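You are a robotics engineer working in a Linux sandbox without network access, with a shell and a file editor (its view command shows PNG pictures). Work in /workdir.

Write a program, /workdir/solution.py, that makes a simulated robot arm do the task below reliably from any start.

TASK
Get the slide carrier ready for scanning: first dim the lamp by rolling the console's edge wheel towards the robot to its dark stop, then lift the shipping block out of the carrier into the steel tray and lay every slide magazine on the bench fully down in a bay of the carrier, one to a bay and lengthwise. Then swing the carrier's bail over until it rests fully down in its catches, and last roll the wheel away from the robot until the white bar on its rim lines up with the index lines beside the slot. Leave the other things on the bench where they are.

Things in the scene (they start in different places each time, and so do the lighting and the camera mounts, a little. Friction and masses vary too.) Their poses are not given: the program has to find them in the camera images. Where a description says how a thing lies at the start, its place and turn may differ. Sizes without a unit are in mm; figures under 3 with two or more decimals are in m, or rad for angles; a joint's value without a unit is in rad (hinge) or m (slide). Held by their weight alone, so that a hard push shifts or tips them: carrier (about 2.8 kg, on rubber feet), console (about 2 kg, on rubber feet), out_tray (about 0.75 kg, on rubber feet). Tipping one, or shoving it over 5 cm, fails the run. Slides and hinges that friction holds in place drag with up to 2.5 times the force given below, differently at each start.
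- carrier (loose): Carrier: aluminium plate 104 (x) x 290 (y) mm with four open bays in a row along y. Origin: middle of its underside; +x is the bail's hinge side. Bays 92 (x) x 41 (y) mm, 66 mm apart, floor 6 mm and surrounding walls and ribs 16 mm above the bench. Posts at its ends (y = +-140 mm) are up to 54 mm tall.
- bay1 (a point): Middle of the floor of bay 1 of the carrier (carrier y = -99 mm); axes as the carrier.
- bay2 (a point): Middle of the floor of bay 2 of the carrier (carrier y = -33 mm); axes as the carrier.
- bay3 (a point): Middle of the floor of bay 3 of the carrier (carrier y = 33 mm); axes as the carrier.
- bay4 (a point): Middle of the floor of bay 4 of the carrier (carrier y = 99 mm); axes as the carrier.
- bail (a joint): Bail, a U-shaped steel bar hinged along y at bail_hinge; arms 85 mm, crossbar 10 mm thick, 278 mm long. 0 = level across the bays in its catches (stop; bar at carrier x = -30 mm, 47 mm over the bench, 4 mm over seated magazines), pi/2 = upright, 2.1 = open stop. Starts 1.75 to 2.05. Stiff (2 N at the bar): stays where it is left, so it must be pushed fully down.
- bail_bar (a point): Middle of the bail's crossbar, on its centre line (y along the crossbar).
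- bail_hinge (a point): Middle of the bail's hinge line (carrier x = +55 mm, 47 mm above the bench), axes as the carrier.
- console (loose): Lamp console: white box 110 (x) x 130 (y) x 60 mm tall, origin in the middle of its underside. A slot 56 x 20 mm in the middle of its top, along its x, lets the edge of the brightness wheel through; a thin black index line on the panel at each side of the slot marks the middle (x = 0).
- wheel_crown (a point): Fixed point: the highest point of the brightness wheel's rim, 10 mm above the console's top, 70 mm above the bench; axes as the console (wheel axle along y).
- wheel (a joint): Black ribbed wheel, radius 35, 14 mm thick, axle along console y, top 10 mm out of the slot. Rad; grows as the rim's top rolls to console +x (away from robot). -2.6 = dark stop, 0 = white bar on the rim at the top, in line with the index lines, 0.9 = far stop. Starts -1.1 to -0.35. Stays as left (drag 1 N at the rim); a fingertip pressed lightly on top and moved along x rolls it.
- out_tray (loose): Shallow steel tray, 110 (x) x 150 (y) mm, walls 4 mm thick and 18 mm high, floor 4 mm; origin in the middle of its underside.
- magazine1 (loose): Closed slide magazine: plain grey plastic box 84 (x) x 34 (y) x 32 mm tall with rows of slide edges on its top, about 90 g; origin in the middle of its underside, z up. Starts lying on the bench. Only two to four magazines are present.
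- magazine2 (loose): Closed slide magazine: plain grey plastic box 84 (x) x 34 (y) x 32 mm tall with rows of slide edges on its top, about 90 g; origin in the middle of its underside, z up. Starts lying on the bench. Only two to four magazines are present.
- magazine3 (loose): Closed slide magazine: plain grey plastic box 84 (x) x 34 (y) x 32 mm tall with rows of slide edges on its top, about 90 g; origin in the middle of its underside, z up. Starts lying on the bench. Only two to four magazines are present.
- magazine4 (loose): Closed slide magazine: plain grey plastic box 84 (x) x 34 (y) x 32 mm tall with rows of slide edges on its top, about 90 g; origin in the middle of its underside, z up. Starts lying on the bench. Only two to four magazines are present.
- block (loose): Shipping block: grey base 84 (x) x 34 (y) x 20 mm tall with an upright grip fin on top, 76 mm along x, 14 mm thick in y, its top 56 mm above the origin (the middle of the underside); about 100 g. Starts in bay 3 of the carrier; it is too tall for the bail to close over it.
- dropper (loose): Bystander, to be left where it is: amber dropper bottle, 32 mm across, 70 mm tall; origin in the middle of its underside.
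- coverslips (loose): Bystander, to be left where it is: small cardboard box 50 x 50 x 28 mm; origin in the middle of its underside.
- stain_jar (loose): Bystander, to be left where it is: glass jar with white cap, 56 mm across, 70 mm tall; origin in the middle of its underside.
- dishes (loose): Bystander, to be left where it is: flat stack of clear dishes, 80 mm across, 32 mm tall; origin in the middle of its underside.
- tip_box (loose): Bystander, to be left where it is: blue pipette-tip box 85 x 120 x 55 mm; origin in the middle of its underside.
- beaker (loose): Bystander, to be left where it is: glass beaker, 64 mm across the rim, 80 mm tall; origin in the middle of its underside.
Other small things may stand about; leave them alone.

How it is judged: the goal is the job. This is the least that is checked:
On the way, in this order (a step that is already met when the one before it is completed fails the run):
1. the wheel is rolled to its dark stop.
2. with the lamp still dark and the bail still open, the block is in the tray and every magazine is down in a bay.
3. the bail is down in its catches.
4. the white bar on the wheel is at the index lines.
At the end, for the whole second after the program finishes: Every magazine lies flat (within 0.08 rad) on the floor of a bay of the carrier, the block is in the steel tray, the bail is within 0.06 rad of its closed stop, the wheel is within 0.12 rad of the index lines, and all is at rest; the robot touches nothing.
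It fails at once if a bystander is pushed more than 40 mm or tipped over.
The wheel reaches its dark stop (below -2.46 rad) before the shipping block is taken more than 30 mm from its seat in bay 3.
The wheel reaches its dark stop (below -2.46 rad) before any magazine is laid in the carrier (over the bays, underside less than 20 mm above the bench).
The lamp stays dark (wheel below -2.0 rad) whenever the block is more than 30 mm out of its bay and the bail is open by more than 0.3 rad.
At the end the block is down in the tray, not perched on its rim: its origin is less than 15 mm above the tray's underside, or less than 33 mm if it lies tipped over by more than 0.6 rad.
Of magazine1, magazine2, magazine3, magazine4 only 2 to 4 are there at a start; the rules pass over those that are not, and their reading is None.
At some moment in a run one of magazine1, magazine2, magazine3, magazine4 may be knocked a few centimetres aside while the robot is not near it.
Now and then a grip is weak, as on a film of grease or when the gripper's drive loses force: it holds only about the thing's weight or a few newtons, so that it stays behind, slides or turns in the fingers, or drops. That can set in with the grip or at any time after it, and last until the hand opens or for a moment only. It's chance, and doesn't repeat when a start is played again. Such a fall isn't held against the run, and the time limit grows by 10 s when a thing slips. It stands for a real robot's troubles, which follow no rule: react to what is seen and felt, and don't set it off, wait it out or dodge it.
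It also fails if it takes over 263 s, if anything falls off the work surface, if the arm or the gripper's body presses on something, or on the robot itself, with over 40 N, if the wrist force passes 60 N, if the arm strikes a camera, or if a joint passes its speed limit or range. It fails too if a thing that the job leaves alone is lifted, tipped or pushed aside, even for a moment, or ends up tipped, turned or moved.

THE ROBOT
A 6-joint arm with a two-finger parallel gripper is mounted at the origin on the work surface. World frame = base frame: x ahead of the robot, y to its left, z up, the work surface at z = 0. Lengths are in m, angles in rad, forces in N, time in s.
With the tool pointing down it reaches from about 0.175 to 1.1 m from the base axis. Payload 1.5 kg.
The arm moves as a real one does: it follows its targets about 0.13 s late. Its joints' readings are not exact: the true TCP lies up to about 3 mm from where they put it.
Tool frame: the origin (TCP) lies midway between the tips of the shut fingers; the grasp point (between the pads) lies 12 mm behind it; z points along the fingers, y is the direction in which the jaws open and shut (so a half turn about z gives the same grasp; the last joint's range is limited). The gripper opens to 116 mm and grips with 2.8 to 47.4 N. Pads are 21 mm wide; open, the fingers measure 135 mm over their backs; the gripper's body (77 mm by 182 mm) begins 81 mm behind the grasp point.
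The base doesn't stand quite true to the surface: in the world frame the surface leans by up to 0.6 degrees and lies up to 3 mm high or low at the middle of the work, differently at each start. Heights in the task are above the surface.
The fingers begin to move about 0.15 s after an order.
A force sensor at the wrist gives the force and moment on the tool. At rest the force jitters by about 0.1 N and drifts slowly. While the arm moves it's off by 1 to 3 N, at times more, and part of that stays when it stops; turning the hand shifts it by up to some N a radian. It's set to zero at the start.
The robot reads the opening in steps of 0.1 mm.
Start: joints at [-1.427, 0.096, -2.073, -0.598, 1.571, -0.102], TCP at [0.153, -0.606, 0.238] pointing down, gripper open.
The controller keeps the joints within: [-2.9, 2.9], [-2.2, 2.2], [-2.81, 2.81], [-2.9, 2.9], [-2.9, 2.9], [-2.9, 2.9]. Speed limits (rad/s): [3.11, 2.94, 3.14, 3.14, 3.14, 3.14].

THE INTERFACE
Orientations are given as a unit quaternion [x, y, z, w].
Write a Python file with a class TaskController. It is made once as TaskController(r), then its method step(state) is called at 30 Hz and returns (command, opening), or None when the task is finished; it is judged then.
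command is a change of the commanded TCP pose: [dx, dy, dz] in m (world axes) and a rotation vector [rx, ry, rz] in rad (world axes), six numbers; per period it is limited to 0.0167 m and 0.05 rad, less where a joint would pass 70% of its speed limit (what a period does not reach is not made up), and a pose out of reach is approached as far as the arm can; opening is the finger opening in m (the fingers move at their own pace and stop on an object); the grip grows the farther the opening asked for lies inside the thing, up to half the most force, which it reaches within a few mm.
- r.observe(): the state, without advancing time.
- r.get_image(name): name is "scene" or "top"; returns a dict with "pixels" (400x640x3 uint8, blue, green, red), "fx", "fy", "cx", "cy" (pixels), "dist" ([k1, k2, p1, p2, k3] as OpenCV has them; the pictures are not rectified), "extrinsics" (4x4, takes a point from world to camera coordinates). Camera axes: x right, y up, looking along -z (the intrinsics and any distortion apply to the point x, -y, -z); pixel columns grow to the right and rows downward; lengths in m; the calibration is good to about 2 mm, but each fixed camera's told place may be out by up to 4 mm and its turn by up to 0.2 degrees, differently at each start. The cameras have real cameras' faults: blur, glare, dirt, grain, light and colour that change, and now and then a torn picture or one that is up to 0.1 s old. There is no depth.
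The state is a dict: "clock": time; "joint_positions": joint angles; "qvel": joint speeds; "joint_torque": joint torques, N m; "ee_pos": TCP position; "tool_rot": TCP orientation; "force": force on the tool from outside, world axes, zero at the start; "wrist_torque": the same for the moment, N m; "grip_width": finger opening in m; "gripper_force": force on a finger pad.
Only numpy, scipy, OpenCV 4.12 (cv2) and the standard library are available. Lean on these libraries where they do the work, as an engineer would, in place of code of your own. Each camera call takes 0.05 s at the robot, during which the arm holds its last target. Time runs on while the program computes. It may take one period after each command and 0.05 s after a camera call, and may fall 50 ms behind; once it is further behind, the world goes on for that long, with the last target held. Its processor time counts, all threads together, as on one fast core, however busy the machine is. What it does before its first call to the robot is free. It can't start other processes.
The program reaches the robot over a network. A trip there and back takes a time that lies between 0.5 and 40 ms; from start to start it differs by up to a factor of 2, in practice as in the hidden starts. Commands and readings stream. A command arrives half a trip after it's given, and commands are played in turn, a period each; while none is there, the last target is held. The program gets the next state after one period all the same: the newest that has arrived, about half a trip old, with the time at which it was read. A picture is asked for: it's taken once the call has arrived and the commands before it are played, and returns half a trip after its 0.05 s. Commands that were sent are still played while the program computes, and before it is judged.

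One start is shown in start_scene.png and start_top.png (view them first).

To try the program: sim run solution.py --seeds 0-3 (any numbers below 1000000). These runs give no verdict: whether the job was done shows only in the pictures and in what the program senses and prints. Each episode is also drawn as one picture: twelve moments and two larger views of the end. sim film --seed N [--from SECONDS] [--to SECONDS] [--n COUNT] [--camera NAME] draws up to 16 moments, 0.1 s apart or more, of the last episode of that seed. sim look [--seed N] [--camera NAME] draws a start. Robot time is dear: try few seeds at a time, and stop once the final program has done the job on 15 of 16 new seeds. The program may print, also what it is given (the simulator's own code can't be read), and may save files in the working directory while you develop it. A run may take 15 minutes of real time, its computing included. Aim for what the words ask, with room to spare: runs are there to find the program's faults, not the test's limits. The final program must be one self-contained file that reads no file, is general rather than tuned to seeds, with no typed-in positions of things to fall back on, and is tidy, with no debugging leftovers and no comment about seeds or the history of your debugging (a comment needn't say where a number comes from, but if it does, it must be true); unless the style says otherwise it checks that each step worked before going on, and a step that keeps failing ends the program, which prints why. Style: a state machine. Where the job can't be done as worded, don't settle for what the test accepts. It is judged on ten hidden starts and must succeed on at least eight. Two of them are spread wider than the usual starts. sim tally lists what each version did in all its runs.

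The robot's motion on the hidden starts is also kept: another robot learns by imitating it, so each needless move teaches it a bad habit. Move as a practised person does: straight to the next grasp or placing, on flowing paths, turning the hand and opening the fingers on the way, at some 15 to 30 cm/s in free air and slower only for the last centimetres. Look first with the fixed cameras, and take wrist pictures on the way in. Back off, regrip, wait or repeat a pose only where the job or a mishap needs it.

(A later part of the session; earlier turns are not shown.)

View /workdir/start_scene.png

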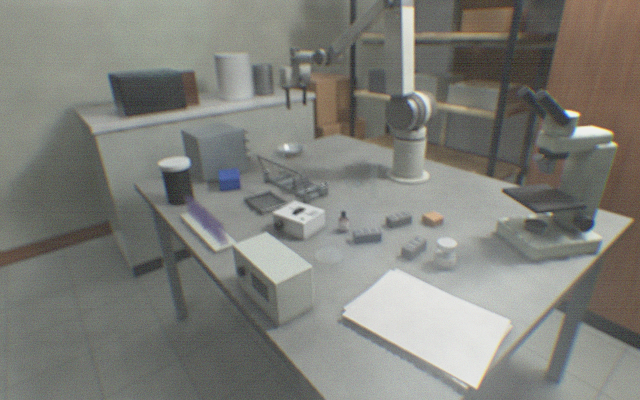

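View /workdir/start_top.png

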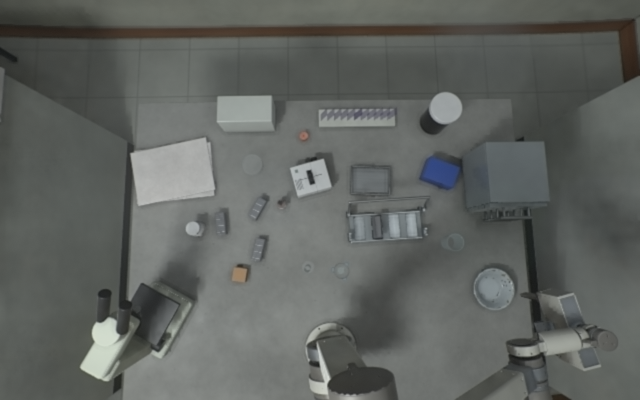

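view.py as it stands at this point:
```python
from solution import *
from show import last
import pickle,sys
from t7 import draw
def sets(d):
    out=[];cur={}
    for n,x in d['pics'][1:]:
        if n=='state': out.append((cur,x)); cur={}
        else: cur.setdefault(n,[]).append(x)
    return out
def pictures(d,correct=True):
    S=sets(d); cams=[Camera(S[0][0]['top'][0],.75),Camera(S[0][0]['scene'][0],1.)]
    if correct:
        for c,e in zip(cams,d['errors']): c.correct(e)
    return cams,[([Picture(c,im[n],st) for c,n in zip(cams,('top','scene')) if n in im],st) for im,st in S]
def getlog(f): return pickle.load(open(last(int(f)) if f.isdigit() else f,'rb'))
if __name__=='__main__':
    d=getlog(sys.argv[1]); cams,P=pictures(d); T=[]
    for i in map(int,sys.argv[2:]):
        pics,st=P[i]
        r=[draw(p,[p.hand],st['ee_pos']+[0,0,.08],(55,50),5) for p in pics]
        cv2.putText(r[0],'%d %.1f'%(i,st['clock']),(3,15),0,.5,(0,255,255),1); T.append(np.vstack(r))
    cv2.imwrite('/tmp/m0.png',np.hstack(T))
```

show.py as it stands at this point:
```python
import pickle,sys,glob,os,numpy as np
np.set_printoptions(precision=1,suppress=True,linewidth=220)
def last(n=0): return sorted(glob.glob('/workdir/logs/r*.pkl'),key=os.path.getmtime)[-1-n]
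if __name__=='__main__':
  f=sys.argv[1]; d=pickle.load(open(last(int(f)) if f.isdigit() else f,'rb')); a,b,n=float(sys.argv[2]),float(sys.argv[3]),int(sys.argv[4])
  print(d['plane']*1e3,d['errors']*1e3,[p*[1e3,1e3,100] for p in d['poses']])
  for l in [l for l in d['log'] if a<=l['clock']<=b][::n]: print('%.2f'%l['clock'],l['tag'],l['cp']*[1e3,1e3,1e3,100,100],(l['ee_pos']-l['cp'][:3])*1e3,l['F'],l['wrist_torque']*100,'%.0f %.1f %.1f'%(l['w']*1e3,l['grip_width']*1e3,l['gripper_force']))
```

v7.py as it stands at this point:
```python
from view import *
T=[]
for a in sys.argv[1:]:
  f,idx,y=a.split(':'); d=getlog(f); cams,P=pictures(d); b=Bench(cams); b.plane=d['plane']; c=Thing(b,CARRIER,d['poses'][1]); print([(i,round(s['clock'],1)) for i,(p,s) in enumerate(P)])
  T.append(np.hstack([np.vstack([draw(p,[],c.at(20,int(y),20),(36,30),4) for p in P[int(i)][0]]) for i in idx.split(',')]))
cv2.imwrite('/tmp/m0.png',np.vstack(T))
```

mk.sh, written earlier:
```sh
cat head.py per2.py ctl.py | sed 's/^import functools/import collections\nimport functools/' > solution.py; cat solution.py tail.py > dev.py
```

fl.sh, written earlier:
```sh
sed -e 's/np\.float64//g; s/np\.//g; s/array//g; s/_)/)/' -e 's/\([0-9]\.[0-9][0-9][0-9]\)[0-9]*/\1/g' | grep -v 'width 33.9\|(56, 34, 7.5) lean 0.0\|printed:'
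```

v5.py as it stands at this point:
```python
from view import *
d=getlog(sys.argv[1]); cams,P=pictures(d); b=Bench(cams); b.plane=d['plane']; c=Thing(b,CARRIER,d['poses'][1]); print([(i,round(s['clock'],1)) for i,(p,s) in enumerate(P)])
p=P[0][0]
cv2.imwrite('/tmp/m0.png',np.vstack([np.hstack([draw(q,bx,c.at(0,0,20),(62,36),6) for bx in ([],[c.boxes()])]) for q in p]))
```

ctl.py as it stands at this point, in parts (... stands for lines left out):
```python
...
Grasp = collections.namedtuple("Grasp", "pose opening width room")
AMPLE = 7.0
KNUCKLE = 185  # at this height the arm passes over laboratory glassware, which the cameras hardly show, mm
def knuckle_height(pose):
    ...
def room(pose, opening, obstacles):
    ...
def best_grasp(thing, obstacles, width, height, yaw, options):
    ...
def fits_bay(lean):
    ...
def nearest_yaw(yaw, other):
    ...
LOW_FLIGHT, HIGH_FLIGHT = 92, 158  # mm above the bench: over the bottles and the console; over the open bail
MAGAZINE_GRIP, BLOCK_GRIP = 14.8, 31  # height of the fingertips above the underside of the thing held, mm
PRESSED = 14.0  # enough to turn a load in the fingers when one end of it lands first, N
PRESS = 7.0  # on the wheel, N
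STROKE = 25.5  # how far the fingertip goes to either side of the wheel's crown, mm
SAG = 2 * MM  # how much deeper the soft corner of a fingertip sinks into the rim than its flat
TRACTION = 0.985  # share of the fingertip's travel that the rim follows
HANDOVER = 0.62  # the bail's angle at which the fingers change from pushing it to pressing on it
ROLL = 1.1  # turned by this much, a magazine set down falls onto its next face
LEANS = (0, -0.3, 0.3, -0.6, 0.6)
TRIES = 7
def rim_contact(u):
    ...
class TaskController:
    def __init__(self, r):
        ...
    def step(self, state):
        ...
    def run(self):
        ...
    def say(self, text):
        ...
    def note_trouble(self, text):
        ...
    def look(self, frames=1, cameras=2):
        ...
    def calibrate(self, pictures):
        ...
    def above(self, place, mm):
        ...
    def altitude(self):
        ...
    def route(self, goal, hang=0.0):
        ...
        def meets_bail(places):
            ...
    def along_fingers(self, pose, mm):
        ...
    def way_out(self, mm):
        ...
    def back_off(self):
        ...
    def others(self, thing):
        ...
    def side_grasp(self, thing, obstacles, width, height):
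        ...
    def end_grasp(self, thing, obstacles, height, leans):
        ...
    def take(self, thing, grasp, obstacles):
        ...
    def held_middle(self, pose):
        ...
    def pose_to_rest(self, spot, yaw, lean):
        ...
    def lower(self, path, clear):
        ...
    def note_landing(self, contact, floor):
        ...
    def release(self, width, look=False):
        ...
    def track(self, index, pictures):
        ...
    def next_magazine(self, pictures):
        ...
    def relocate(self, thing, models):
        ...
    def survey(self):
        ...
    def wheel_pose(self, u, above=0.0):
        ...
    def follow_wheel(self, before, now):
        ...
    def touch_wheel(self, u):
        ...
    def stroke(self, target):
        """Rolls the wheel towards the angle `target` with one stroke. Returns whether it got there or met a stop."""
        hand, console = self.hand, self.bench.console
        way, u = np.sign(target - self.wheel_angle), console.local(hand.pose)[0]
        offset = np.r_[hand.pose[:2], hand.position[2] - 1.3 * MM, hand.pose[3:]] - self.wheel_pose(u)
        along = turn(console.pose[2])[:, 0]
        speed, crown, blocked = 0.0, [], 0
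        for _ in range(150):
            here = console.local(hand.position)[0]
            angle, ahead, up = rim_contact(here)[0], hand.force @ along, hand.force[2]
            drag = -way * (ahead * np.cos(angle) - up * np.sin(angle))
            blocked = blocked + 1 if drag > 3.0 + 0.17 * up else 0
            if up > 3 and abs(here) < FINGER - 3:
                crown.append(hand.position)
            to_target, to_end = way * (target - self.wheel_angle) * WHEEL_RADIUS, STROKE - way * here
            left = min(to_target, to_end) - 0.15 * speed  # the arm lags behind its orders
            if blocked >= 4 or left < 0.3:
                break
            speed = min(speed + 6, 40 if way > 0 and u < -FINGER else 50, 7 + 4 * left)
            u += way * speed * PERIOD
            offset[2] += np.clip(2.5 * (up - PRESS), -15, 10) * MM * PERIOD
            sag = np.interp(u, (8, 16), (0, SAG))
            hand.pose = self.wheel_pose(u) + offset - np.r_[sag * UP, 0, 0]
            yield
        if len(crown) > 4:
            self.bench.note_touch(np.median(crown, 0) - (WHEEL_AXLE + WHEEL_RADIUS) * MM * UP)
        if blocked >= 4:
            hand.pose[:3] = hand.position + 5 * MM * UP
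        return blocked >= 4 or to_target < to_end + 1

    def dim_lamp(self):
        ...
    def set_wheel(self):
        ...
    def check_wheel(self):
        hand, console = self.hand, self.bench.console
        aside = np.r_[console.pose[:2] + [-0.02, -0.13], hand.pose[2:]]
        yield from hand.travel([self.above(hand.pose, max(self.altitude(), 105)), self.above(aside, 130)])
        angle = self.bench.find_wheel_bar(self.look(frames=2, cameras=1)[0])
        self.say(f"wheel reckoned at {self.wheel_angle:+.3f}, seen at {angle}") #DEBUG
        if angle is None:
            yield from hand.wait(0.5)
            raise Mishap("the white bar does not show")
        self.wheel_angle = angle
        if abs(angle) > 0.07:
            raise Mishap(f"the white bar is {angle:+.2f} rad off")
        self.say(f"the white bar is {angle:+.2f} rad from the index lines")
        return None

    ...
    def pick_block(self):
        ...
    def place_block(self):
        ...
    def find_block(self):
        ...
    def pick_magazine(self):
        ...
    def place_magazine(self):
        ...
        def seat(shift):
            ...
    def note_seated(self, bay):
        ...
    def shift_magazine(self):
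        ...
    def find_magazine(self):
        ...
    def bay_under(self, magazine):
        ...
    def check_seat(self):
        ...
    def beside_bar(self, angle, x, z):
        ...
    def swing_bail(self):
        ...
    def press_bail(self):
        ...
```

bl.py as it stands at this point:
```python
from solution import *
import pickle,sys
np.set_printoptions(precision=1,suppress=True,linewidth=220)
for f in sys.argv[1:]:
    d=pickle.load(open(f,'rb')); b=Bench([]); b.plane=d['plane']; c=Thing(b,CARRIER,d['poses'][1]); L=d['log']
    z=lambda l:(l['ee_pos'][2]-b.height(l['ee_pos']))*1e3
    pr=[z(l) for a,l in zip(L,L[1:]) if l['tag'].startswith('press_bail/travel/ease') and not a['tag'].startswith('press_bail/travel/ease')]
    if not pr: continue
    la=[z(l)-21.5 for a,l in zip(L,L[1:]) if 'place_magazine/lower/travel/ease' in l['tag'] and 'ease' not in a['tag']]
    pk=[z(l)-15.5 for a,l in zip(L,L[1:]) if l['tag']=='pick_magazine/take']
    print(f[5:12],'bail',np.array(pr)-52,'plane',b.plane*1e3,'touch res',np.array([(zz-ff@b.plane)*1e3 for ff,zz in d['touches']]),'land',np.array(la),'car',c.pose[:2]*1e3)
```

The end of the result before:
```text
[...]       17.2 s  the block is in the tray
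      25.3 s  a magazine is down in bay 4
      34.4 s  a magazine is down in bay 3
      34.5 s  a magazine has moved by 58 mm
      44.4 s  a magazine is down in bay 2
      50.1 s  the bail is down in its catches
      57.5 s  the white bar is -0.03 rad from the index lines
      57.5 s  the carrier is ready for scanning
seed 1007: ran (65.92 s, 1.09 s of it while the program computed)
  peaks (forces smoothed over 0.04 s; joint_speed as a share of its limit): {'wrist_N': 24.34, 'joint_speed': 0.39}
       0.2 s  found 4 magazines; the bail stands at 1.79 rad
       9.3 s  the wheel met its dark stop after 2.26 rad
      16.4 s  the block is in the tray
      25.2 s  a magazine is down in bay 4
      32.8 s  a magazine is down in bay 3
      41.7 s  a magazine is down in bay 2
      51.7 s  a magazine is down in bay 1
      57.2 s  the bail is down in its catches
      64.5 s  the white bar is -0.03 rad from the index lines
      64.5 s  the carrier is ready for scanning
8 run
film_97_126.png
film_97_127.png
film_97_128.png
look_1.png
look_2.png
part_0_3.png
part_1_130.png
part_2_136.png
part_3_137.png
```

```bash
cd /workdir && cat > ends.py <<'E'
import sys,glob,os,cv2,numpy as np
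T=[]
for s in sys.argv[1:]:
    f=sorted(glob.glob('pics/film_*_%s.png'%s),key=os.path.getmtime)[-1]; im=cv2.imread(f)
    a=im[825:1000,240:490]; b=im[835:975,780:980]
    n=lambda x:cv2.normalize(x.astype(np.float32)**.8,None,0,300,cv2.NORM_MINMAX).clip(0,255).astype(np.uint8)
    t=np.hstack([cv2.resize(n(a),(500,350),interpolation=cv2.INTER_CUBIC),cv2.resize(n(b),(500,350),interpolation=cv2.INTER_CUBIC)]); cv2.putText(t,s,(3,18),0,.7,(0,255,255),2); T.append(t)
cv2.imwrite('/tmp/m0.png',np.vstack([np.hstack(T[i:i+2]) for i in range(0,len(T),2)]))
E
python3 ends.py 1000 1001 1002 1003 1004 1005 1006 1007
```

View /tmp/m0.png

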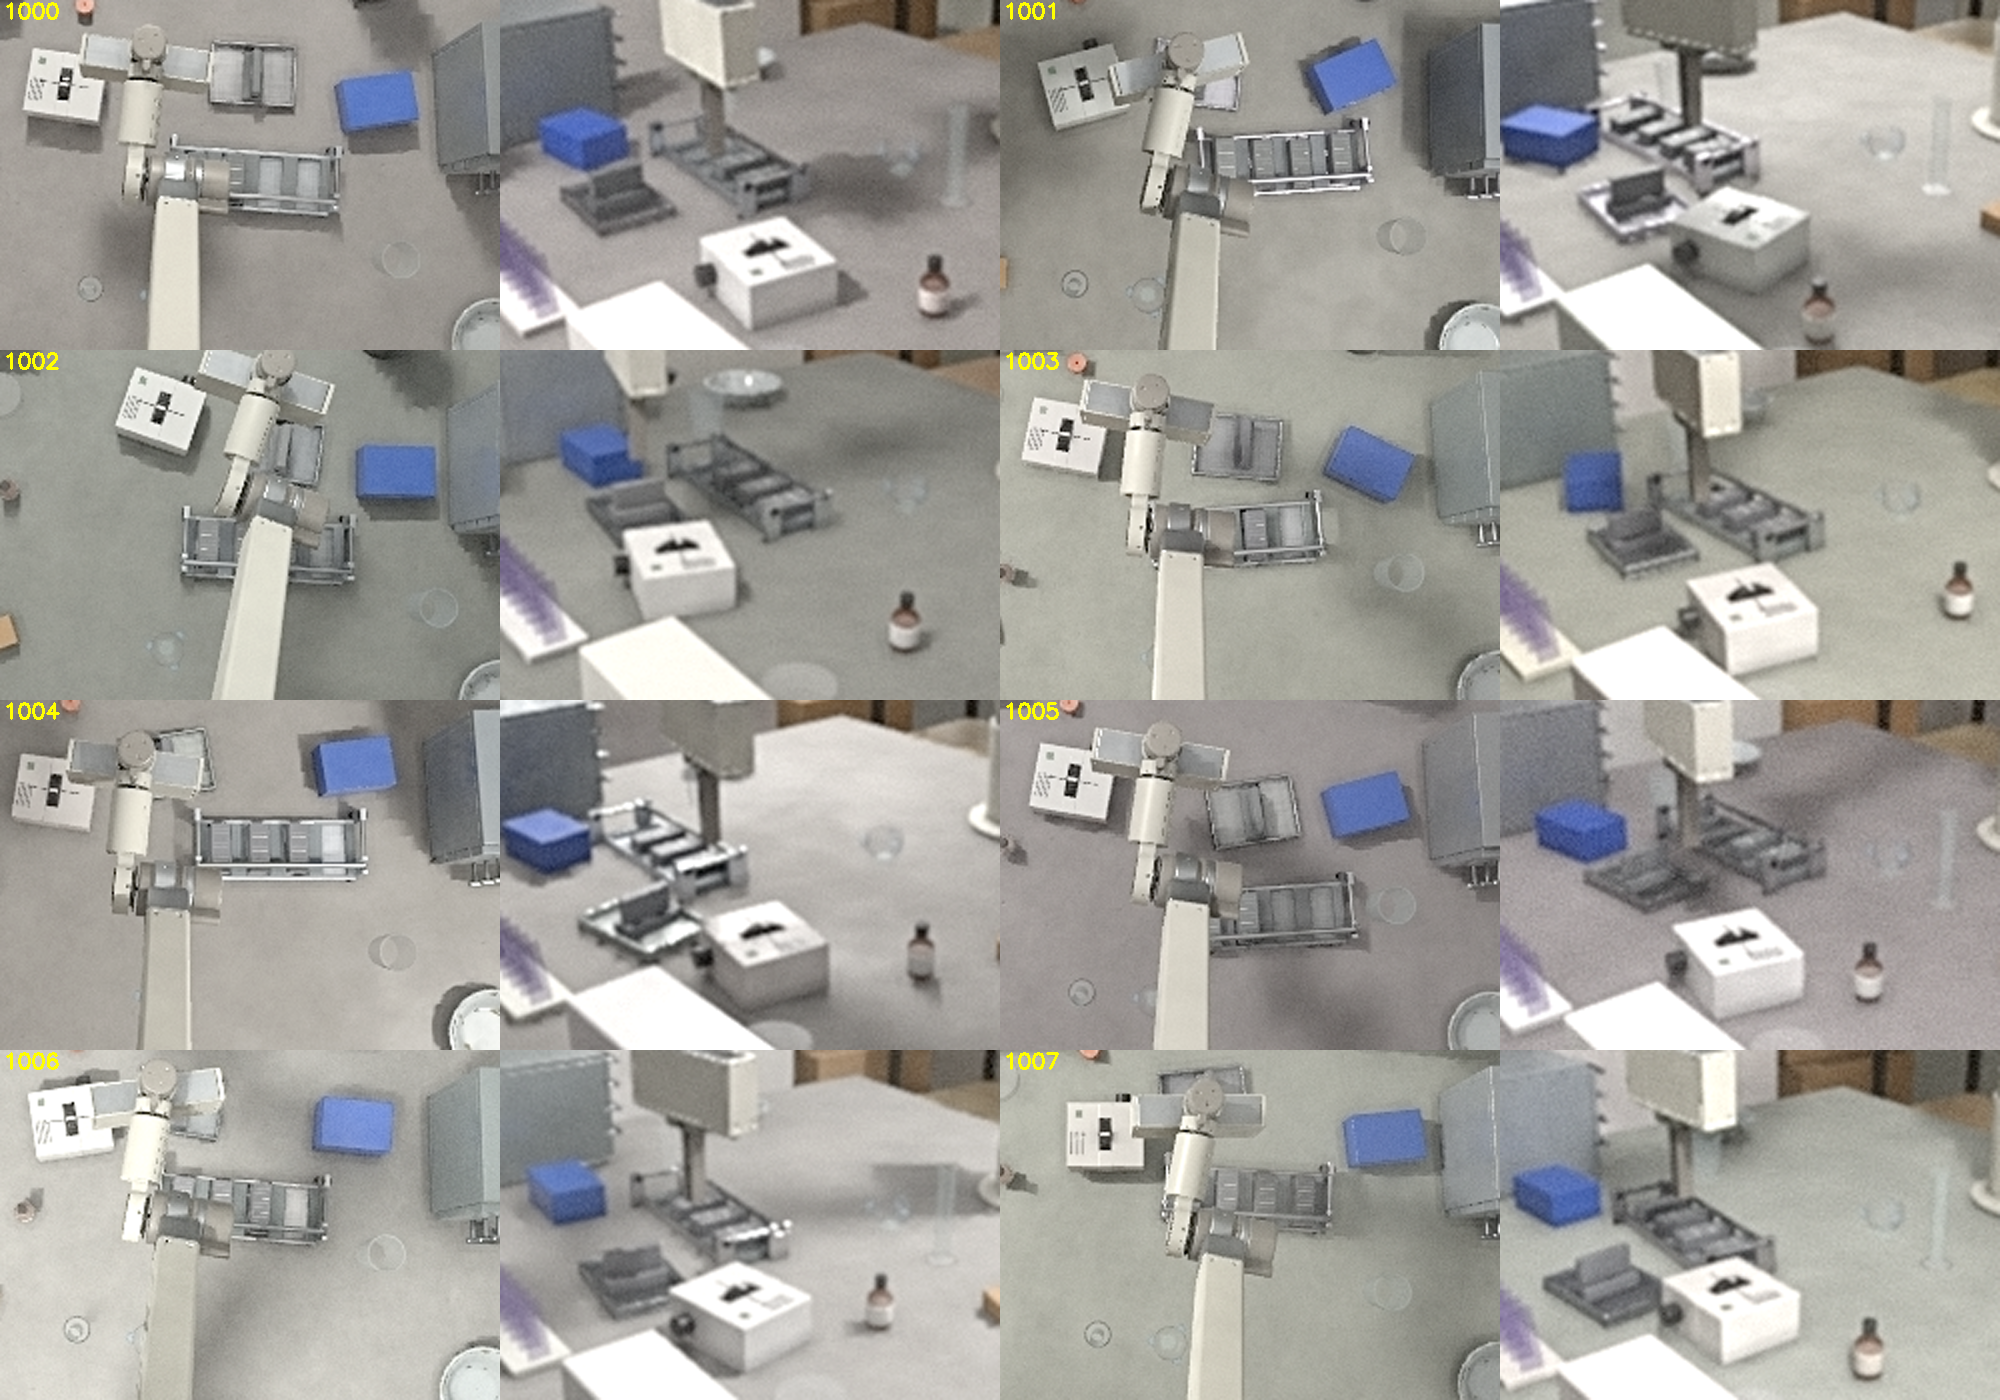

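```bash
cd /workdir && export OMP_NUM_THREADS=1; sim film --seed 1001 --from 58.2 --to 67 --n 2 --camera top; cat > t31.py <<'E'
from view import *
for f in ('logs/r225557_2660.pkl','logs/r225597_5580.pkl','logs/r225034_22052.pkl'):
  d=getlog(f); cams,P=pictures(d); cam=cams[0]; print(cam.place.round(2))
  for off in ((-.02,-.13),):
    for y in (-.05,.05,.12,.19,.25):
      row=[]
      for x in (.5,.6,.7,.75):
        m=99
        for yaw in (-.5,0,.5):
            pose=np.r_[x+off[0],y+off[1],.13,yaw,0]; H=HAND@orientation(pose).as_matrix().T+pose[:3]
            hull=cv2.convexHull(cam.project(H.reshape(-1,3)).astype(np.float32))
            m=min(m,min(-cv2.pointPolygonTest(hull,tuple(cam.project(np.r_[x,y,.07]+u*turn(yaw)[:,0]).tolist()),True) for u in (-.023,0,.023)))
        row.append(round(m))
      print(off,y,row)
E
python3 t31.py; ls -t pics | head -1
```

```text
picture: /workdir/pics/part_4_1001.png
[0.4 0.  1.4]
(-0.02, -0.13) -0.05 [13, 13, 14, 15]
(-0.02, -0.13) 0.05 [9, 9, 10, 11]
(-0.02, -0.13) 0.12 [5, 6, 8, 8]
(-0.02, -0.13) 0.19 [1, 3, 4, 5]
(-0.02, -0.13) 0.25 [-1, -1, 0, 2]
[0.4 0.  1.3]
(-0.02, -0.13) -0.05 [12, 12, 13, 14]
(-0.02, -0.13) 0.05 [8, 8, 9, 10]
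(-0.02, -0.13) 0.12 [4, 4, 6, 6]
(-0.02, -0.13) 0.19 [1, 0, 1, 2]
(-0.02, -0.13) 0.25 [-3, -4, -3, -1]
[0.4 0.  1.4]
(-0.02, -0.13) -0.05 [13, 13, 13, 14]
(-0.02, -0.13) 0.05 [9, 9, 10, 10]
(-0.02, -0.13) 0.12 [5, 6, 7, 8]
(-0.02, -0.13) 0.19 [2, 2, 2, 4]
(-0.02, -0.13) 0.25 [-2, -2, -1, 0]
part_4_1001.png
```

```bash
cd /workdir && python3 -c "
import cv2,numpy as np
im=cv2.imread('pics/part_4_1001.png'); print(im.shape); h,w=im.shape[:2]
n=2; W=im.shape[1]//4 if im.shape[1]>2.9*h*1.3 else im.shape[1]//2
T=[im[int(h*.48):int(h*.68),i*W+int(W*.53):i*W+int(W*.75)] for i in range(2)]
cv2.imwrite('/tmp/m0.png',np.hstack([cv2.resize(cv2.normalize(t,None,0,330,cv2.NORM_MINMAX),(800,540),interpolation=cv2.INTER_CUBIC) for t in T]))"
```

View /tmp/m0.png

```text
(450, 1200, 3)
```

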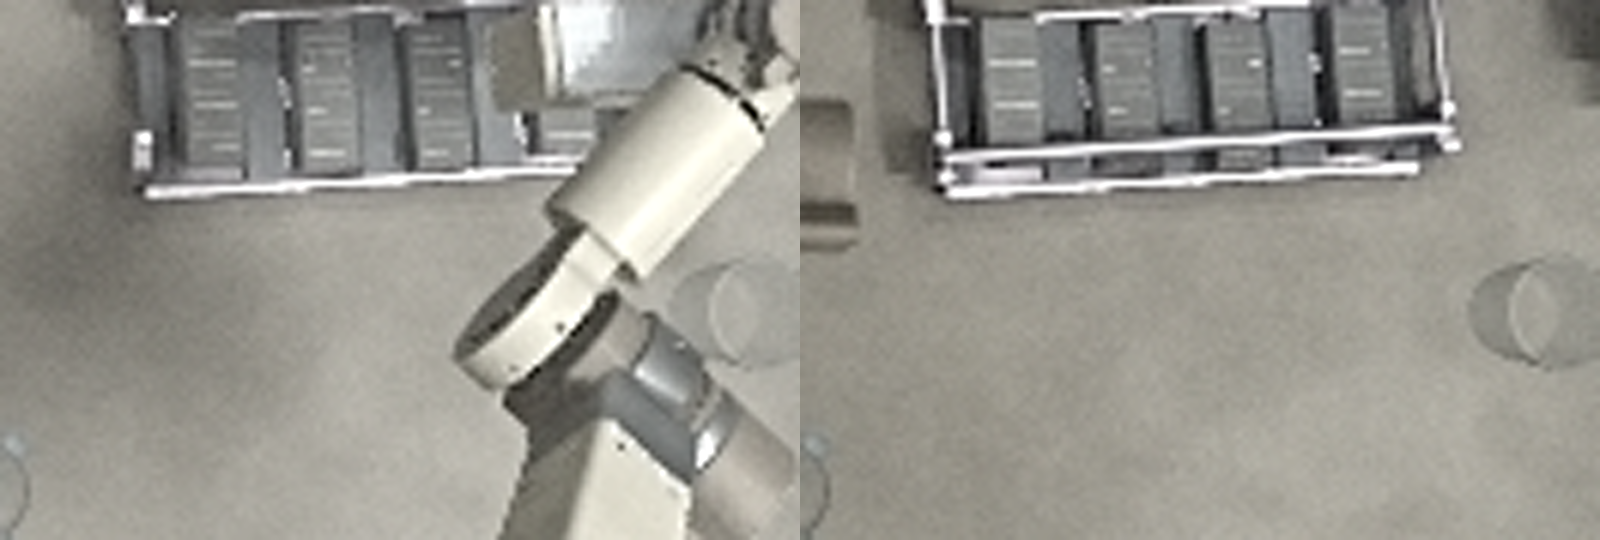

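```bash
cd /workdir && export OMP_NUM_THREADS=1; python3 - <<'E'
def rep(a,b,n=1):
    global s
    assert s.count(a)>=1,a
    s=s.replace(a,b) if n==0 else s.replace(a,b,n)
s=open('ctl.py').read()
rep("""        hand, console = self.hand, self.bench.console
        aside = np.r_[console.pose[:2] + [-0.02, -0.13], hand.pose[2:]]
""","""        \"\"\"Takes the hand out of the top camera's line of sight to the wheel, and reads the white bar.\"\"\"
        hand, crown = self.hand, self.bench.console.at(z=WHEEL_AXLE + WHEEL_RADIUS)
        sight = self.bench.cameras[0].place - crown
        aside = np.r_[(crown + 0.26 * sight / sight[2])[:2] - [0, 0.13], hand.pose[2:]]
""")
open('ctl.py','w').write(s)
E
sh mk.sh; sed -i 's/pose=np.r_\[x+off\[0\],y+off\[1\],.13,yaw,0\]/sg=cam.place-[x,y,.07]; pose=np.r_[([x,y,.07]+.26*sg\/sg[2])[:2]-[0,.13],.13,yaw,0]/' t31.py; python3 t31.py | head -12; sim run dev.py --seeds 1001-1001 | sh fl.sh; python3 bl.py $(ls -t logs/r*.pkl | head -1)
```

```text
[0.4 0.  1.4]
(-0.02, -0.13) -0.05 [8, 8, 9, 9]
(-0.02, -0.13) 0.05 [10, 10, 10, 10]
(-0.02, -0.13) 0.12 [11, 11, 11, 10]
(-0.02, -0.13) 0.19 [11, 11, 11, 11]
(-0.02, -0.13) 0.25 [11, 11, 11, 11]
[0.4 0.  1.3]
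(-0.02, -0.13) -0.05 [9, 9, 9, 10]
(-0.02, -0.13) 0.05 [11, 11, 11, 11]
(-0.02, -0.13) 0.12 [11, 11, 11, 11]
(-0.02, -0.13) 0.19 [11, 11, 11, 11]
(-0.02, -0.13) 0.25 [11, 11, 11, 11]
seed 1001: ran (71.89 s, 1.24 s of it while the program computed)
  peaks (forces smoothed over 0.04 s; joint_speed as a share of its limit): {'wrist_N': 23.94, 'joint_speed': 0.36}
       0.2 s  found 4 magazines; the bail stands at 1.81 rad
       9.5 s  the wheel met its dark stop after 1.83 rad
      16.9 s  landed Contact(first=(0.212), lever=([ 0.019, -0.021,  0.        ]), firm=(0.212), sideways=False) False
      16.9 s  the block is in the tray
      25.0 s  landed Contact(first=(8.219), lever=([ 0.056,  0.014, -0.        ]), firm=(2.337), sideways=False) False
      26.5 s  pinch 26.3
      26.5 s  a magazine is down in bay 4
      35.2 s  landed Contact(first=(-1.278), lever=([-0.006,  0.009,  0.        ]), firm=(-1.415), sideways=False) False
      35.2 s  a magazine is down in bay 3
      40.3 s  width 34.2
      45.0 s  landed Contact(first=(7.779), lever=([ 0.051,  0.016, -0.        ]), firm=(2.499), sideways=False) False
      46.4 s  pinch 26.4
      46.4 s  a magazine is down in bay 2
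      57.0 s  landed Contact(first=(-1.296), lever=([-0.045, -0.012 ,  0.        ]), firm=(-1.296), sideways=False) False
      57.0 s  a magazine is down in bay 1
      61.8 s  press_bail: the bail stopped 10 mm short of its catches
      62.7 s  bail +2.9
      62.7 s  the bail is down in its catches
      70.4 s  wheel reckoned at -0.031, seen at -0.049
      70.4 s  the white bar is -0.05 rad from the index lines
      70.4 s  the carrier is ready for scanning
    logs/r226009_22533.pkl
seed 1001 drawn, picture: /workdir/pics/film_116_1001.png
1 run
r226009 bail [9.6 2.9] plane [-3.  -5.4  2.5] touch res [ 0.1 -0.3 -0.3 -1.3  0.2  0.1] land [ 2.8 -0.5  2.4 -1.2] car [ 507.5 -266.5]
```

```bash
cd /workdir && export OMP_NUM_THREADS=1; f=logs/r226009_22533.pkl; (python3 show.py $f 24.4 25.1 2; python3 show.py $f 26.1 26.9 1; python3 show.py $f 46.1 46.6 1; python3 show.py $f 61.0 62.8 1) | grep -v '^\[\|^ \[' | sed 's/place_magazine\///g' | cut -c 1-150; python3 v7.py $f:0,5,7,9:60
```

View /tmp/m0.png

```text
24.42 lower/travel [ 497.3 -168.    23.5    8.     0. ] [ 0.2 -0.5  3.3] [-0.8 -0.2  1.9] [ 2.   3.8 -1.1] 25 33.9 23.6
24.48 lower/travel [ 497.3 -168.    22.5    8.     0. ] [ 0.7 -0.8  3.7] [-1.7  0.2  5.8] [ 7.2 10.2  2.3] 25 33.9 23.6
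24.55 lower/travel [ 497.3 -168.    21.5    8.     0. ] [ 1.3 -1.1  4.2] [-2.3 -0.6  8.3] [-1.4 16.   0.9] 25 33.9 23.7
24.62 lower/travel [ 497.3 -168.    20.5    8.     0. ] [ 1.7 -1.3  4.5] [-2.5 -0.3  8.8] [ 2.5 17.7  0.4] 25 33.9 23.7
24.68 lower/travel [ 497.3 -168.    19.5    8.     0. ] [ 1.8 -1.3  4.6] [-2.9 -0.2  8.9] [ 0.1 23.1 -0.1] 25 33.9 23.7
24.75 lower/travel [ 497.3 -168.    18.6    8.     0. ] [ 1.7 -1.3  4.6] [-3.1 -0.3  9. ] [-2.4 30.3  0.1] 25 33.9 23.7
24.82 lower/travel [ 497.3 -168.    17.6    8.     0. ] [ 1.6 -1.3  4.6] [-3.4 -0.3  9.2] [-4.6 33.3 -0.7] 25 33.9 23.7
24.88 lower/travel [ 497.3 -168.    16.6    8.     0. ] [ 1.6 -1.3  4.5] [-4.3 -0.3 11. ] [ 1. 54.  0.] 25 33.9 23.7
24.95 lower/travel/ease_off/wait [ 497.3 -168.    22.4    8.     0. ] [ 2.5 -1.7 -1.5] [-7.4  1.  21.9] [ 37.6 125.4   4.5] 25 33.9 23.7
25.02 release/wait [ 497.3 -168.    21.1    8.     0. ] [ 3.  -1.9  0. ] [-4.6  0.1 13.4] [15.  72.5  1.8] 54 33.9 23.7
25.08 release/wait [ 497.3 -168.    21.1    8.     0. ] [ 2.5 -1.7  0.4] [ 0.1 -0.2  2.4] [ -0.1 -17.   -1.8] 54 33.9 23.7
26.12 check_seat/wait [ 499.8 -167.8   38.6    8.     0. ] [-0.7 -1.5  0.9] [ 0.  -0.3  0.3] [-0.3 -0.1  0.1] 26 53.5 0.0
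26.15 check_seat/wait [ 499.8 -167.8   38.6    8.     0. ] [-0.8 -1.5  0.8] [-0.2 -0.2  0.1] [ 0.3 -1.1  0.8] 26 51.2 0.0
26.18 check_seat/wait [ 499.8 -167.8   38.6    8.     0. ] [-0.9 -1.4  0.8] [-0.1 -0.3  0.2] [ 0.4 -1.7 -0.4] 26 47.8 0.0
26.22 check_seat/wait [ 499.8 -167.8   38.6    8.     0. ] [-0.9 -1.4  0.8] [-0.2 -0.2  0.3] [-0.3 -1.5  0.1] 26 43.9 0.0
26.25 check_seat/fingers_still [ 499.8 -167.8   38.6    8.     0. ] [-0.9 -1.4  0.8] [-0.1 -0.2  0.1] [ 0.2  0.6 -0.6] 26 39.8 0.0
26.28 check_seat/fingers_still [ 499.8 -167.8   38.6    8.     0. ] [-0.9 -1.4  0.8] [-0.1 -0.4  0. ] [ 1.3 -3.  -0.1] 26 35.6 0.0
26.32 check_seat/fingers_still [ 499.8 -167.8   38.6    8.     0. ] [-0.9 -1.5  0.8] [-0.2 -1.   0.4] [-17.9  -1.8  -0.7] 26 31.3 0.4
26.35 check_seat/fingers_still [ 499.8 -167.8   38.6    8.     0. ] [-0.8 -1.4  0.8] [-1.2  0.5  3.5] [13.9 16.4 -0.3] 26 28.6 4.5
26.38 check_seat/fingers_still [ 499.8 -167.8   38.6    8.     0. ] [-0.8 -1.3  0.9] [-1.9  1.8  7.8] [40.  31.6 -0.3] 26 27.4 5.1
26.42 check_seat/fingers_still [ 499.8 -167.8   38.6    8.     0. ] [-0.7 -1.2  0.9] [-2.7  2.2  9.8] [53.8 42.5  3.6] 26 26.8 6.5
26.45 check_seat/fingers_still [ 499.8 -167.8   38.6    8.     0. ] [-0.7 -1.3  0.9] [-2.4  1.9 10.2] [48.6 37.3  2.2] 26 26.4 6.8
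26.48 pick_magazine/take/travel [ 499.8 -167.8   39.4    8.     0. ] [-0.7 -1.2  0.1] [-2.4  2.3 10.5] [55.9 39.6  3.5] 26 26.3 7.1
26.62 pick_magazine/take/travel [ 499.8 -167.8   40.7    8.     0. ] [-0.7 -1.2 -1.2] [-2.1  2.3 10.6] [52.7 35.3  2.9] 26 26.1 7.2
26.66 pick_magazine/take/travel [ 499.8 -167.8   43.1    8.     0. ] [-0.7 -1.2 -3.6] [-2.3  2.3 10.6] [54.5 34.7  2.4] 26 26.1 7.2
26.69 pick_magazine/take/travel [ 499.8 -167.8   46.4    8.     0. ] [-0.7 -1.2 -6.8] [-2.   2.   9.3] [50.6 32.9  2. ] 26 26.1 6.5
26.73 pick_magazine/take/travel [ 499.8 -167.8   50.5    8.     0. ] [ -0.7  -1.2 -10.7] [-0.2  1.   4.6] [29.6  0.2  1.2] 26 26.1 3.1
26.76 pick_magazine/take/travel [ 499.8 -167.8   55.5    8.     0. ] [ -1.1  -1.1 -15.3] [ 0.4 -0.   0.4] [  2.1 -10.5   0.2] 26 26.1 0.3
26.79 pick_magazine/take/travel [ 499.8 -167.8   61.4    8.     0. ] [ -1.8  -0.8 -20.3] [ 0.4  0.1 -0.6] [-0.7  1.7 -0.3] 26 26.0 0.0
26.82 pick_magazine/take/travel [ 499.9 -167.1   68.     8.     0. ] [ -2.4  -1.3 -25.1] [-0.  -0.4 -0.4] [ 1.5  0.2 -0.8] 26 26.0 0.0
26.86 pick_magazine/take/travel [ 500.2 -165.4   73.9    8.     0. ] [ -3.   -2.7 -28. ] [ 0.   0.1 -0.2] [ 1.2 -1.4 -2.1] 26 26.0 0.0
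26.89 pick_magazine/take/travel [ 500.7 -163.    78.7    8.     0. ] [ -3.5  -4.9 -28.6] [-0.4 -0.2  0.1] [-0.1 -3.1  0. ] 26 26.0 0.0
46.10 check_seat/wait [ 510.2 -299.4   37.5    8.     0. ] [-0.9 -0.8  0.8] [-0.1 -0.2  0.4] [ 1.8 -0.3 -0.3] 26 53.5 0.0
46.13 check_seat/wait [ 510.2 -299.4   37.5    8.     0. ] [-0.9 -0.7  0.8] [-0.  -0.1  0.2] [1.1 0.8 0.2] 26 51.2 0.0
46.17 check_seat/wait [ 510.2 -299.4   37.5    8.     0. ] [-1.  -0.7  0.7] [-0.1 -0.3  0.3] [ 0.7 -1.8  0.3] 26 47.8 0.0
46.20 check_seat/wait [ 510.2 -299.4   37.5    8.     0. ] [-1.  -0.7  0.7] [-0.1 -0.2  0.2] [ 2.1 -0.1 -0.6] 26 43.9 0.0
46.23 check_seat/fingers_still [ 510.2 -299.4   37.5    8.     0. ] [-1.  -0.7  0.7] [ 0.  -0.1  0.2] [ 0.6 -1.4 -0.1] 26 39.8 0.0
46.27 check_seat/fingers_still [ 510.2 -299.4   37.5    8.     0. ] [-1.  -0.7  0.7] [-0.1 -0.2  0.3] [ 1.4 -1.9  1.5] 26 35.6 0.0
46.30 check_seat/fingers_still [ 510.2 -299.4   37.5    8.     0. ] [-1.  -0.6  0.7] [-0.1  0.8  1. ] [20.1 -0.6  1.9] 26 31.3 1.1
46.33 check_seat/fingers_still [ 510.2 -299.4   37.5    8.     0. ] [-1.  -0.7  0.8] [-1.6  0.9  6.1] [29.5 22.6  2.3] 26 28.8 7.8
46.37 check_seat/fingers_still [ 510.2 -299.4   37.5    8.     0. ] [-0.8 -0.7  0.9] [-2.   2.9 11.5] [65.2 29.9  2.6] 26 27.4 6.4
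46.40 check_seat/fingers_still [ 510.2 -299.4   37.5    8.     0. ] [-0.8 -0.7  0.9] [-2.5  3.5 14.7] [73.8 37.   3. ] 26 26.7 8.7
46.43 pick_magazine/take/travel [ 510.2 -299.4   38.2    8.     0. ] [-0.8 -0.7  0.1] [-2.7  3.6 15.1] [76.2 41.5  2. ] 26 26.4 9.5
46.58 pick_magazine/take/travel [ 510.2 -299.4   39.6    8.     0. ] [-0.8 -0.8 -1.2] [-2.7  3.6 15.3] [76.1 42.4  2.2] 26 26.3 10.1
61.02 press_bail/travel [ 483.5 -268.5   80.1    8.     0. ] [10.8  1.  17.2] [ 0.1 -0.2 -0.2] [ 0.5  0.1 -1.2] 0 0.4 0.0
61.05 press_bail/travel [ 482.2 -268.6   77.5    8.     0. ] [10.   0.8 16.9] [1.6 1.5 3.5] [ 46.9 -38.6   0. ] 0 0.4 1.8
61.08 press_bail/travel [ 481.2 -268.6   75.1    8.     0. ] [ 9.   0.6 16.2] [0.5 4.5 3.9] [ 96.5 -13.1  -0.8] 0 0.4 2.1
61.12 press_bail/travel [ 480.3 -268.7   73.     8.     0. ] [ 7.7  0.5 15. ] [1.9 3.3 3. ] [ 77.1 -34.4  -0.7] 0 0.4 1.7
61.15 press_bail/travel [ 479.6 -268.8   71.     8.     0. ] [ 6.5  0.4 13.7] [2.2 2.9 2.8] [ 66.4 -47.1   0.2] 0 0.4 1.6
61.18 press_bail/travel [ 479.  -268.8   69.2    8.     0. ] [ 5.4  0.3 12.4] [2.8 3.  2.9] [ 59.8 -48.2   1. ] 0 0.4 1.6
61.22 press_bail/travel [ 478.5 -268.9   67.6    8.     0. ] [ 4.5  0.2 11.1] [2.6 2.9 2.6] [ 56.9 -55.4  -0.5] 0 0.4 1.5
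61.25 press_bail/travel [ 478.1 -268.9   66.     8.     0. ] [3.6 0.1 9.9] [2.1 2.9 2.4] [ 51.7 -54.6   0.7] 0 0.4 1.5
61.28 press_bail/travel [ 477.7 -268.9   64.6    8.     0. ] [3.  0.1 8.9] [2.1 2.4 2.5] [ 51.3 -54.9  -0.5] 0 0.4 1.5
61.32 press_bail/travel [ 477.4 -268.9   63.4    8.     0. ] [2.6 0.  8.1] [2.1 2.5 2.6] [ 57.6 -54.8   0.5] 0 0.4 1.5
61.35 press_bail/travel [ 477.1 -269.    62.2    8.     0. ] [ 2.2 -0.   7.3] [2.3 2.9 2.9] [ 61.3 -51.9   1.2] 0 0.4 1.6
61.38 press_bail/travel [ 476.9 -269.    61.1    8.     0. ] [ 1.9 -0.   6.7] [2.6 2.7 3.1] [ 60.4 -47.1  -1. ] 0 0.4 1.6
61.42 press_bail/travel [ 476.7 -269.    60.1    8.     0. ] [ 1.7 -0.   6.2] [2.2 2.7 3.1] [ 60.4 -44.   -0.1] 0 0.4 1.6
61.45 press_bail/travel [ 476.5 -269.    59.1    8.     0. ] [ 1.5 -0.1  5.8] [2.  2.8 3. ] [ 61.5 -40.7  -0.4] 0 0.4 1.7
61.48 press_bail/travel [ 476.4 -269.    58.3    8.     0. ] [ 1.3 -0.   5.4] [1.8 3.2 3.4] [ 62.8 -38.1  -0.2] 0 0.4 1.7
61.52 press_bail/travel [ 476.3 -269.    57.5    8.     0. ] [ 1.2 -0.1  5.1] [1.8 3.  3.3] [ 63.5 -37.    1.5] 0 0.4 1.7
61.55 press_bail/travel [ 476.2 -269.    56.7    8.     0. ] [ 1.  -0.1  4.8] [1.6 3.  3.4] [ 64.5 -34.4   1.3] 0 0.4 1.7
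61.58 press_bail/travel [ 476.1 -269.    56.     8.     0. ] [ 0.9 -0.1  4.5] [1.5 3.  3.3] [ 63.  -32.6   0.6] 0 0.4 1.7
61.62 press_bail/travel [ 476.  -269.    55.4    8.     0. ] [ 0.8 -0.1  4.3] [1.5 3.5 3.6] [ 68.1 -33.7  -0.4] 0 0.4 1.7
61.65 press_bail/travel [ 476.  -269.1   54.8    8.     0. ] [ 0.7 -0.1  4.1] [1.6 3.5 3.5] [ 72.  -34.6   1.9] 0 0.4 1.7
61.68 press_bail/travel/ease_off/wait [ 476.9 -268.1   59.     8.     0. ] [-0.4 -1.  -1. ] [1.5 3.8 3.6] [ 75.9 -31.5   2. ] 0 0.4 1.7
61.72 press_bail/travel/ease_off/wait [ 476.9 -268.1   59.     8.     0. ] [-0.5 -1.1 -1.7] [1.6 3.7 3.8] [ 77.6 -32.1   1.1] 0 0.4 1.7
61.75 press_bail/travel/ease_off/wait [ 476.9 -268.1   59.     8.     0. ] [-0.7 -1.  -2.4] [2.2 2.9 2.9] [ 60.2 -51.6  -0.8] 0 0.4 1.6
61.78 press_bail/travel [ 476.8 -268.2   57.3    8.     0. ] [-0.7 -1.1 -0.7] [0.9 1.6 1.9] [ 31.8 -24.4  -0. ] 0 0.4 0.8
61.82 press_bail/travel [ 476.6 -268.4   58.4    8.     0. ] [-0.6 -1.1 -1.8] [1.3 1.6 2.2] [ 34.7 -31.9   0.2] 0 0.4 1.1
61.85 press_bail/travel [ 476.4 -268.5   59.4    8.     0. ] [-0.3 -0.9 -2.8] [0.8 1.3 1.4] [ 27.1 -24.7   1.6] 0 0.4 0.7
61.88 press_bail/travel [ 476.  -268.8   59.9    8.     0. ] [-0.  -0.6 -3.3] [0.8 1.  1.2] [ 24.7 -25.2   1. ] 0 0.4 0.8
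61.92 press_bail/travel [ 475.8 -269.    59.3    8.     0. ] [ 0.2 -0.5 -2.7] [0.8 0.8 0.5] [ 23.7 -21.4  -0.8] 0 0.4 0.5
61.95 press_bail/travel [ 475.7 -269.    58.4    8.     0. ] [ 0.  -0.5 -1.6] [-0.4 -0.4 -0.4] [-2.2 -0.6 -0.5] 0 0.4 0.0
61.98 press_bail/travel [ 475.7 -269.    57.6    8.     0. ] [-0.1 -0.4 -0.4] [-0.5 -0.2 -0.3] [ 0.9 -0.3 -0. ] 0 0.4 0.0
62.02 press_bail/travel [ 475.7 -269.1   56.8    8.     0. ] [-0.1 -0.4  0.9] [-0.3 -0.3 -0.4] [ 1.5  1.4 -0.1] 0 0.4 0.0
62.05 press_bail/travel [ 475.6 -269.1   56.1    8.     0. ] [ 0.1 -0.5  2.2] [-0.  -0.1  0.1] [ 0.4 -2.5  0.4] 0 0.4 0.0
62.08 press_bail/travel [ 475.6 -269.1   55.5    8.     0. ] [ 0.2 -0.5  2.9] [-0.1 -0.2 -0.1] [ 0.8 -1.2 -1.2] 0 0.4 0.0
62.12 press_bail/travel [ 475.6 -269.1   54.9    8.     0. ] [ 0.2 -0.5  3.6] [ 0.1 -0.3 -0.2] [-1.3 -1.3  0.4] 0 0.4 0.0
62.15 press_bail/travel [ 475.6 -269.1   54.3    8.     0. ] [ 0.1 -0.4  4. ] [-0.3 -0.  -0.4] [ 0.7 -1.5  0.1] 0 0.4 0.0
62.18 press_bail/travel [ 475.6 -269.1   53.7    8.     0. ] [-0.1 -0.3  4.4] [-0.1 -0.2 -0.2] [ 0.4 -1.3 -0.5] 0 0.4 0.0
62.22 press_bail/travel [ 475.6 -269.1   53.3    8.     0. ] [-0.3 -0.2  4.8] [-0.3  0.  -0.3] [ 1.8 -0.4  1.2] 0 0.4 0.0
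62.25 press_bail/travel [ 475.6 -269.1   52.8    8.     0. ] [-0.1 -0.2  5. ] [ 0.2 -0.  -0.1] [ 2.3 -0.3  2.1] 0 0.4 0.0
62.28 press_bail/travel [ 475.6 -269.1   52.4    8.     0. ] [ 0.  -0.4  5.1] [ 0.1 -0.1 -0. ] [ 0.9 -0.7 -0.3] 0 0.4 0.0
62.32 press_bail/travel [ 475.6 -269.1   51.9    8.     0. ] [ 0.2 -0.5  5. ] [-0.   0.1  0.1] [ 1.4 -0.9  0.2] 0 0.4 0.0
62.35 press_bail/travel [ 475.6 -269.1   51.6    8.     0. ] [ 0.2 -0.6  4.7] [-2.2  1.5  4.2] [30.4 46.6  2.3] 0 0.4 2.1
62.38 press_bail/travel [ 475.6 -269.1   51.2    8.     0. ] [ 0.1 -0.6  4.3] [-2.7  2.2  3.9] [44.5 51.2  0.9] 0 0.4 2.1
62.42 press_bail/travel [ 475.6 -269.1   50.9    8.     0. ] [ 0.  -0.6  3.9] [-2.4  1.8  3.7] [40.9 49.4 -0.1] 0 0.4 2.0
62.45 press_bail/travel [ 475.6 -269.1   50.5    8.     0. ] [-0.1 -0.6  3.5] [-2.5  2.   3.8] [46.1 53.   1.1] 0 0.4 2.0
62.48 press_bail/travel [ 475.6 -269.1   50.2    8.     0. ] [-0.1 -0.6  3.2] [-2.7  2.   3.9] [47.5 57.8  0.5] 0 0.4 2.0
62.52 press_bail/travel [ 475.6 -269.1   49.9    8.     0. ] [-0.2 -0.6  2.9] [-3.   2.   3.8] [45.7 59.3  2.3] 0 0.4 2.0
62.55 press_bail/travel [ 475.6 -269.1   49.6    8.     0. ] [-0.3 -0.6  2.6] [-3.3  1.7  3.6] [47.8 64.3  0.4] 0 0.4 2.0
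62.58 press_bail/travel [ 475.6 -269.1   49.3    8.     0. ] [-0.3 -0.6  2.5] [-3.5  1.7  3.8] [45.6 71.2  0.1] 0 0.4 2.0
62.62 press_bail/travel/ease_off/wait [ 474.3 -269.2   52.4    8.     0. ] [ 1.  -0.5 -1. ] [-3.6  1.9  3.9] [44.5 77.2  1.5] 0 0.4 2.0
62.65 press_bail/travel/ease_off/wait [ 474.3 -269.2   52.4    8.     0. ] [ 1.  -0.5 -1.4] [-4.   1.9  4. ] [45.4 82.2  0. ] 0 0.4 2.0
62.68 press_bail/travel/ease_off/wait [ 474.3 -269.2   52.4    8.     0. ] [ 0.9 -0.5 -1.8] [-2.8  1.5  3.5] [33.5 59.7  0.2] 0 0.4 2.0
62.72 set_wheel/touch_wheel/travel [ 474.3 -269.2   51.3    8.     0. ] [ 0.8 -0.4 -0.7] [-0.5  0.1  4.1] [4.4 7.  0.8] 0 0.4 1.8
62.75 set_wheel/touch_wheel/travel [ 474.3 -269.2   52.7    8.     0. ] [ 0.7 -0.4 -2.2] [ 1.9 -0.7  3.5] [-10.4 -46.5  -1.1] 0 0.4 1.7
62.78 set_wheel/touch_wheel/travel [ 474.3 -269.2   55.     8.     0. ] [ 0.6 -0.4 -4.5] [2.1 0.  2.1] [  1.3 -52.3   0.7] 0 0.4 1.0
[(0, 0.2), (1, 13.3), (2, 17.1), (3, 21.1), (4, 26.6), (5, 30.6), (6, 35.4), (7, 40.1), (8, 46.5), (9, 51.5), (10, 70.5)]
```

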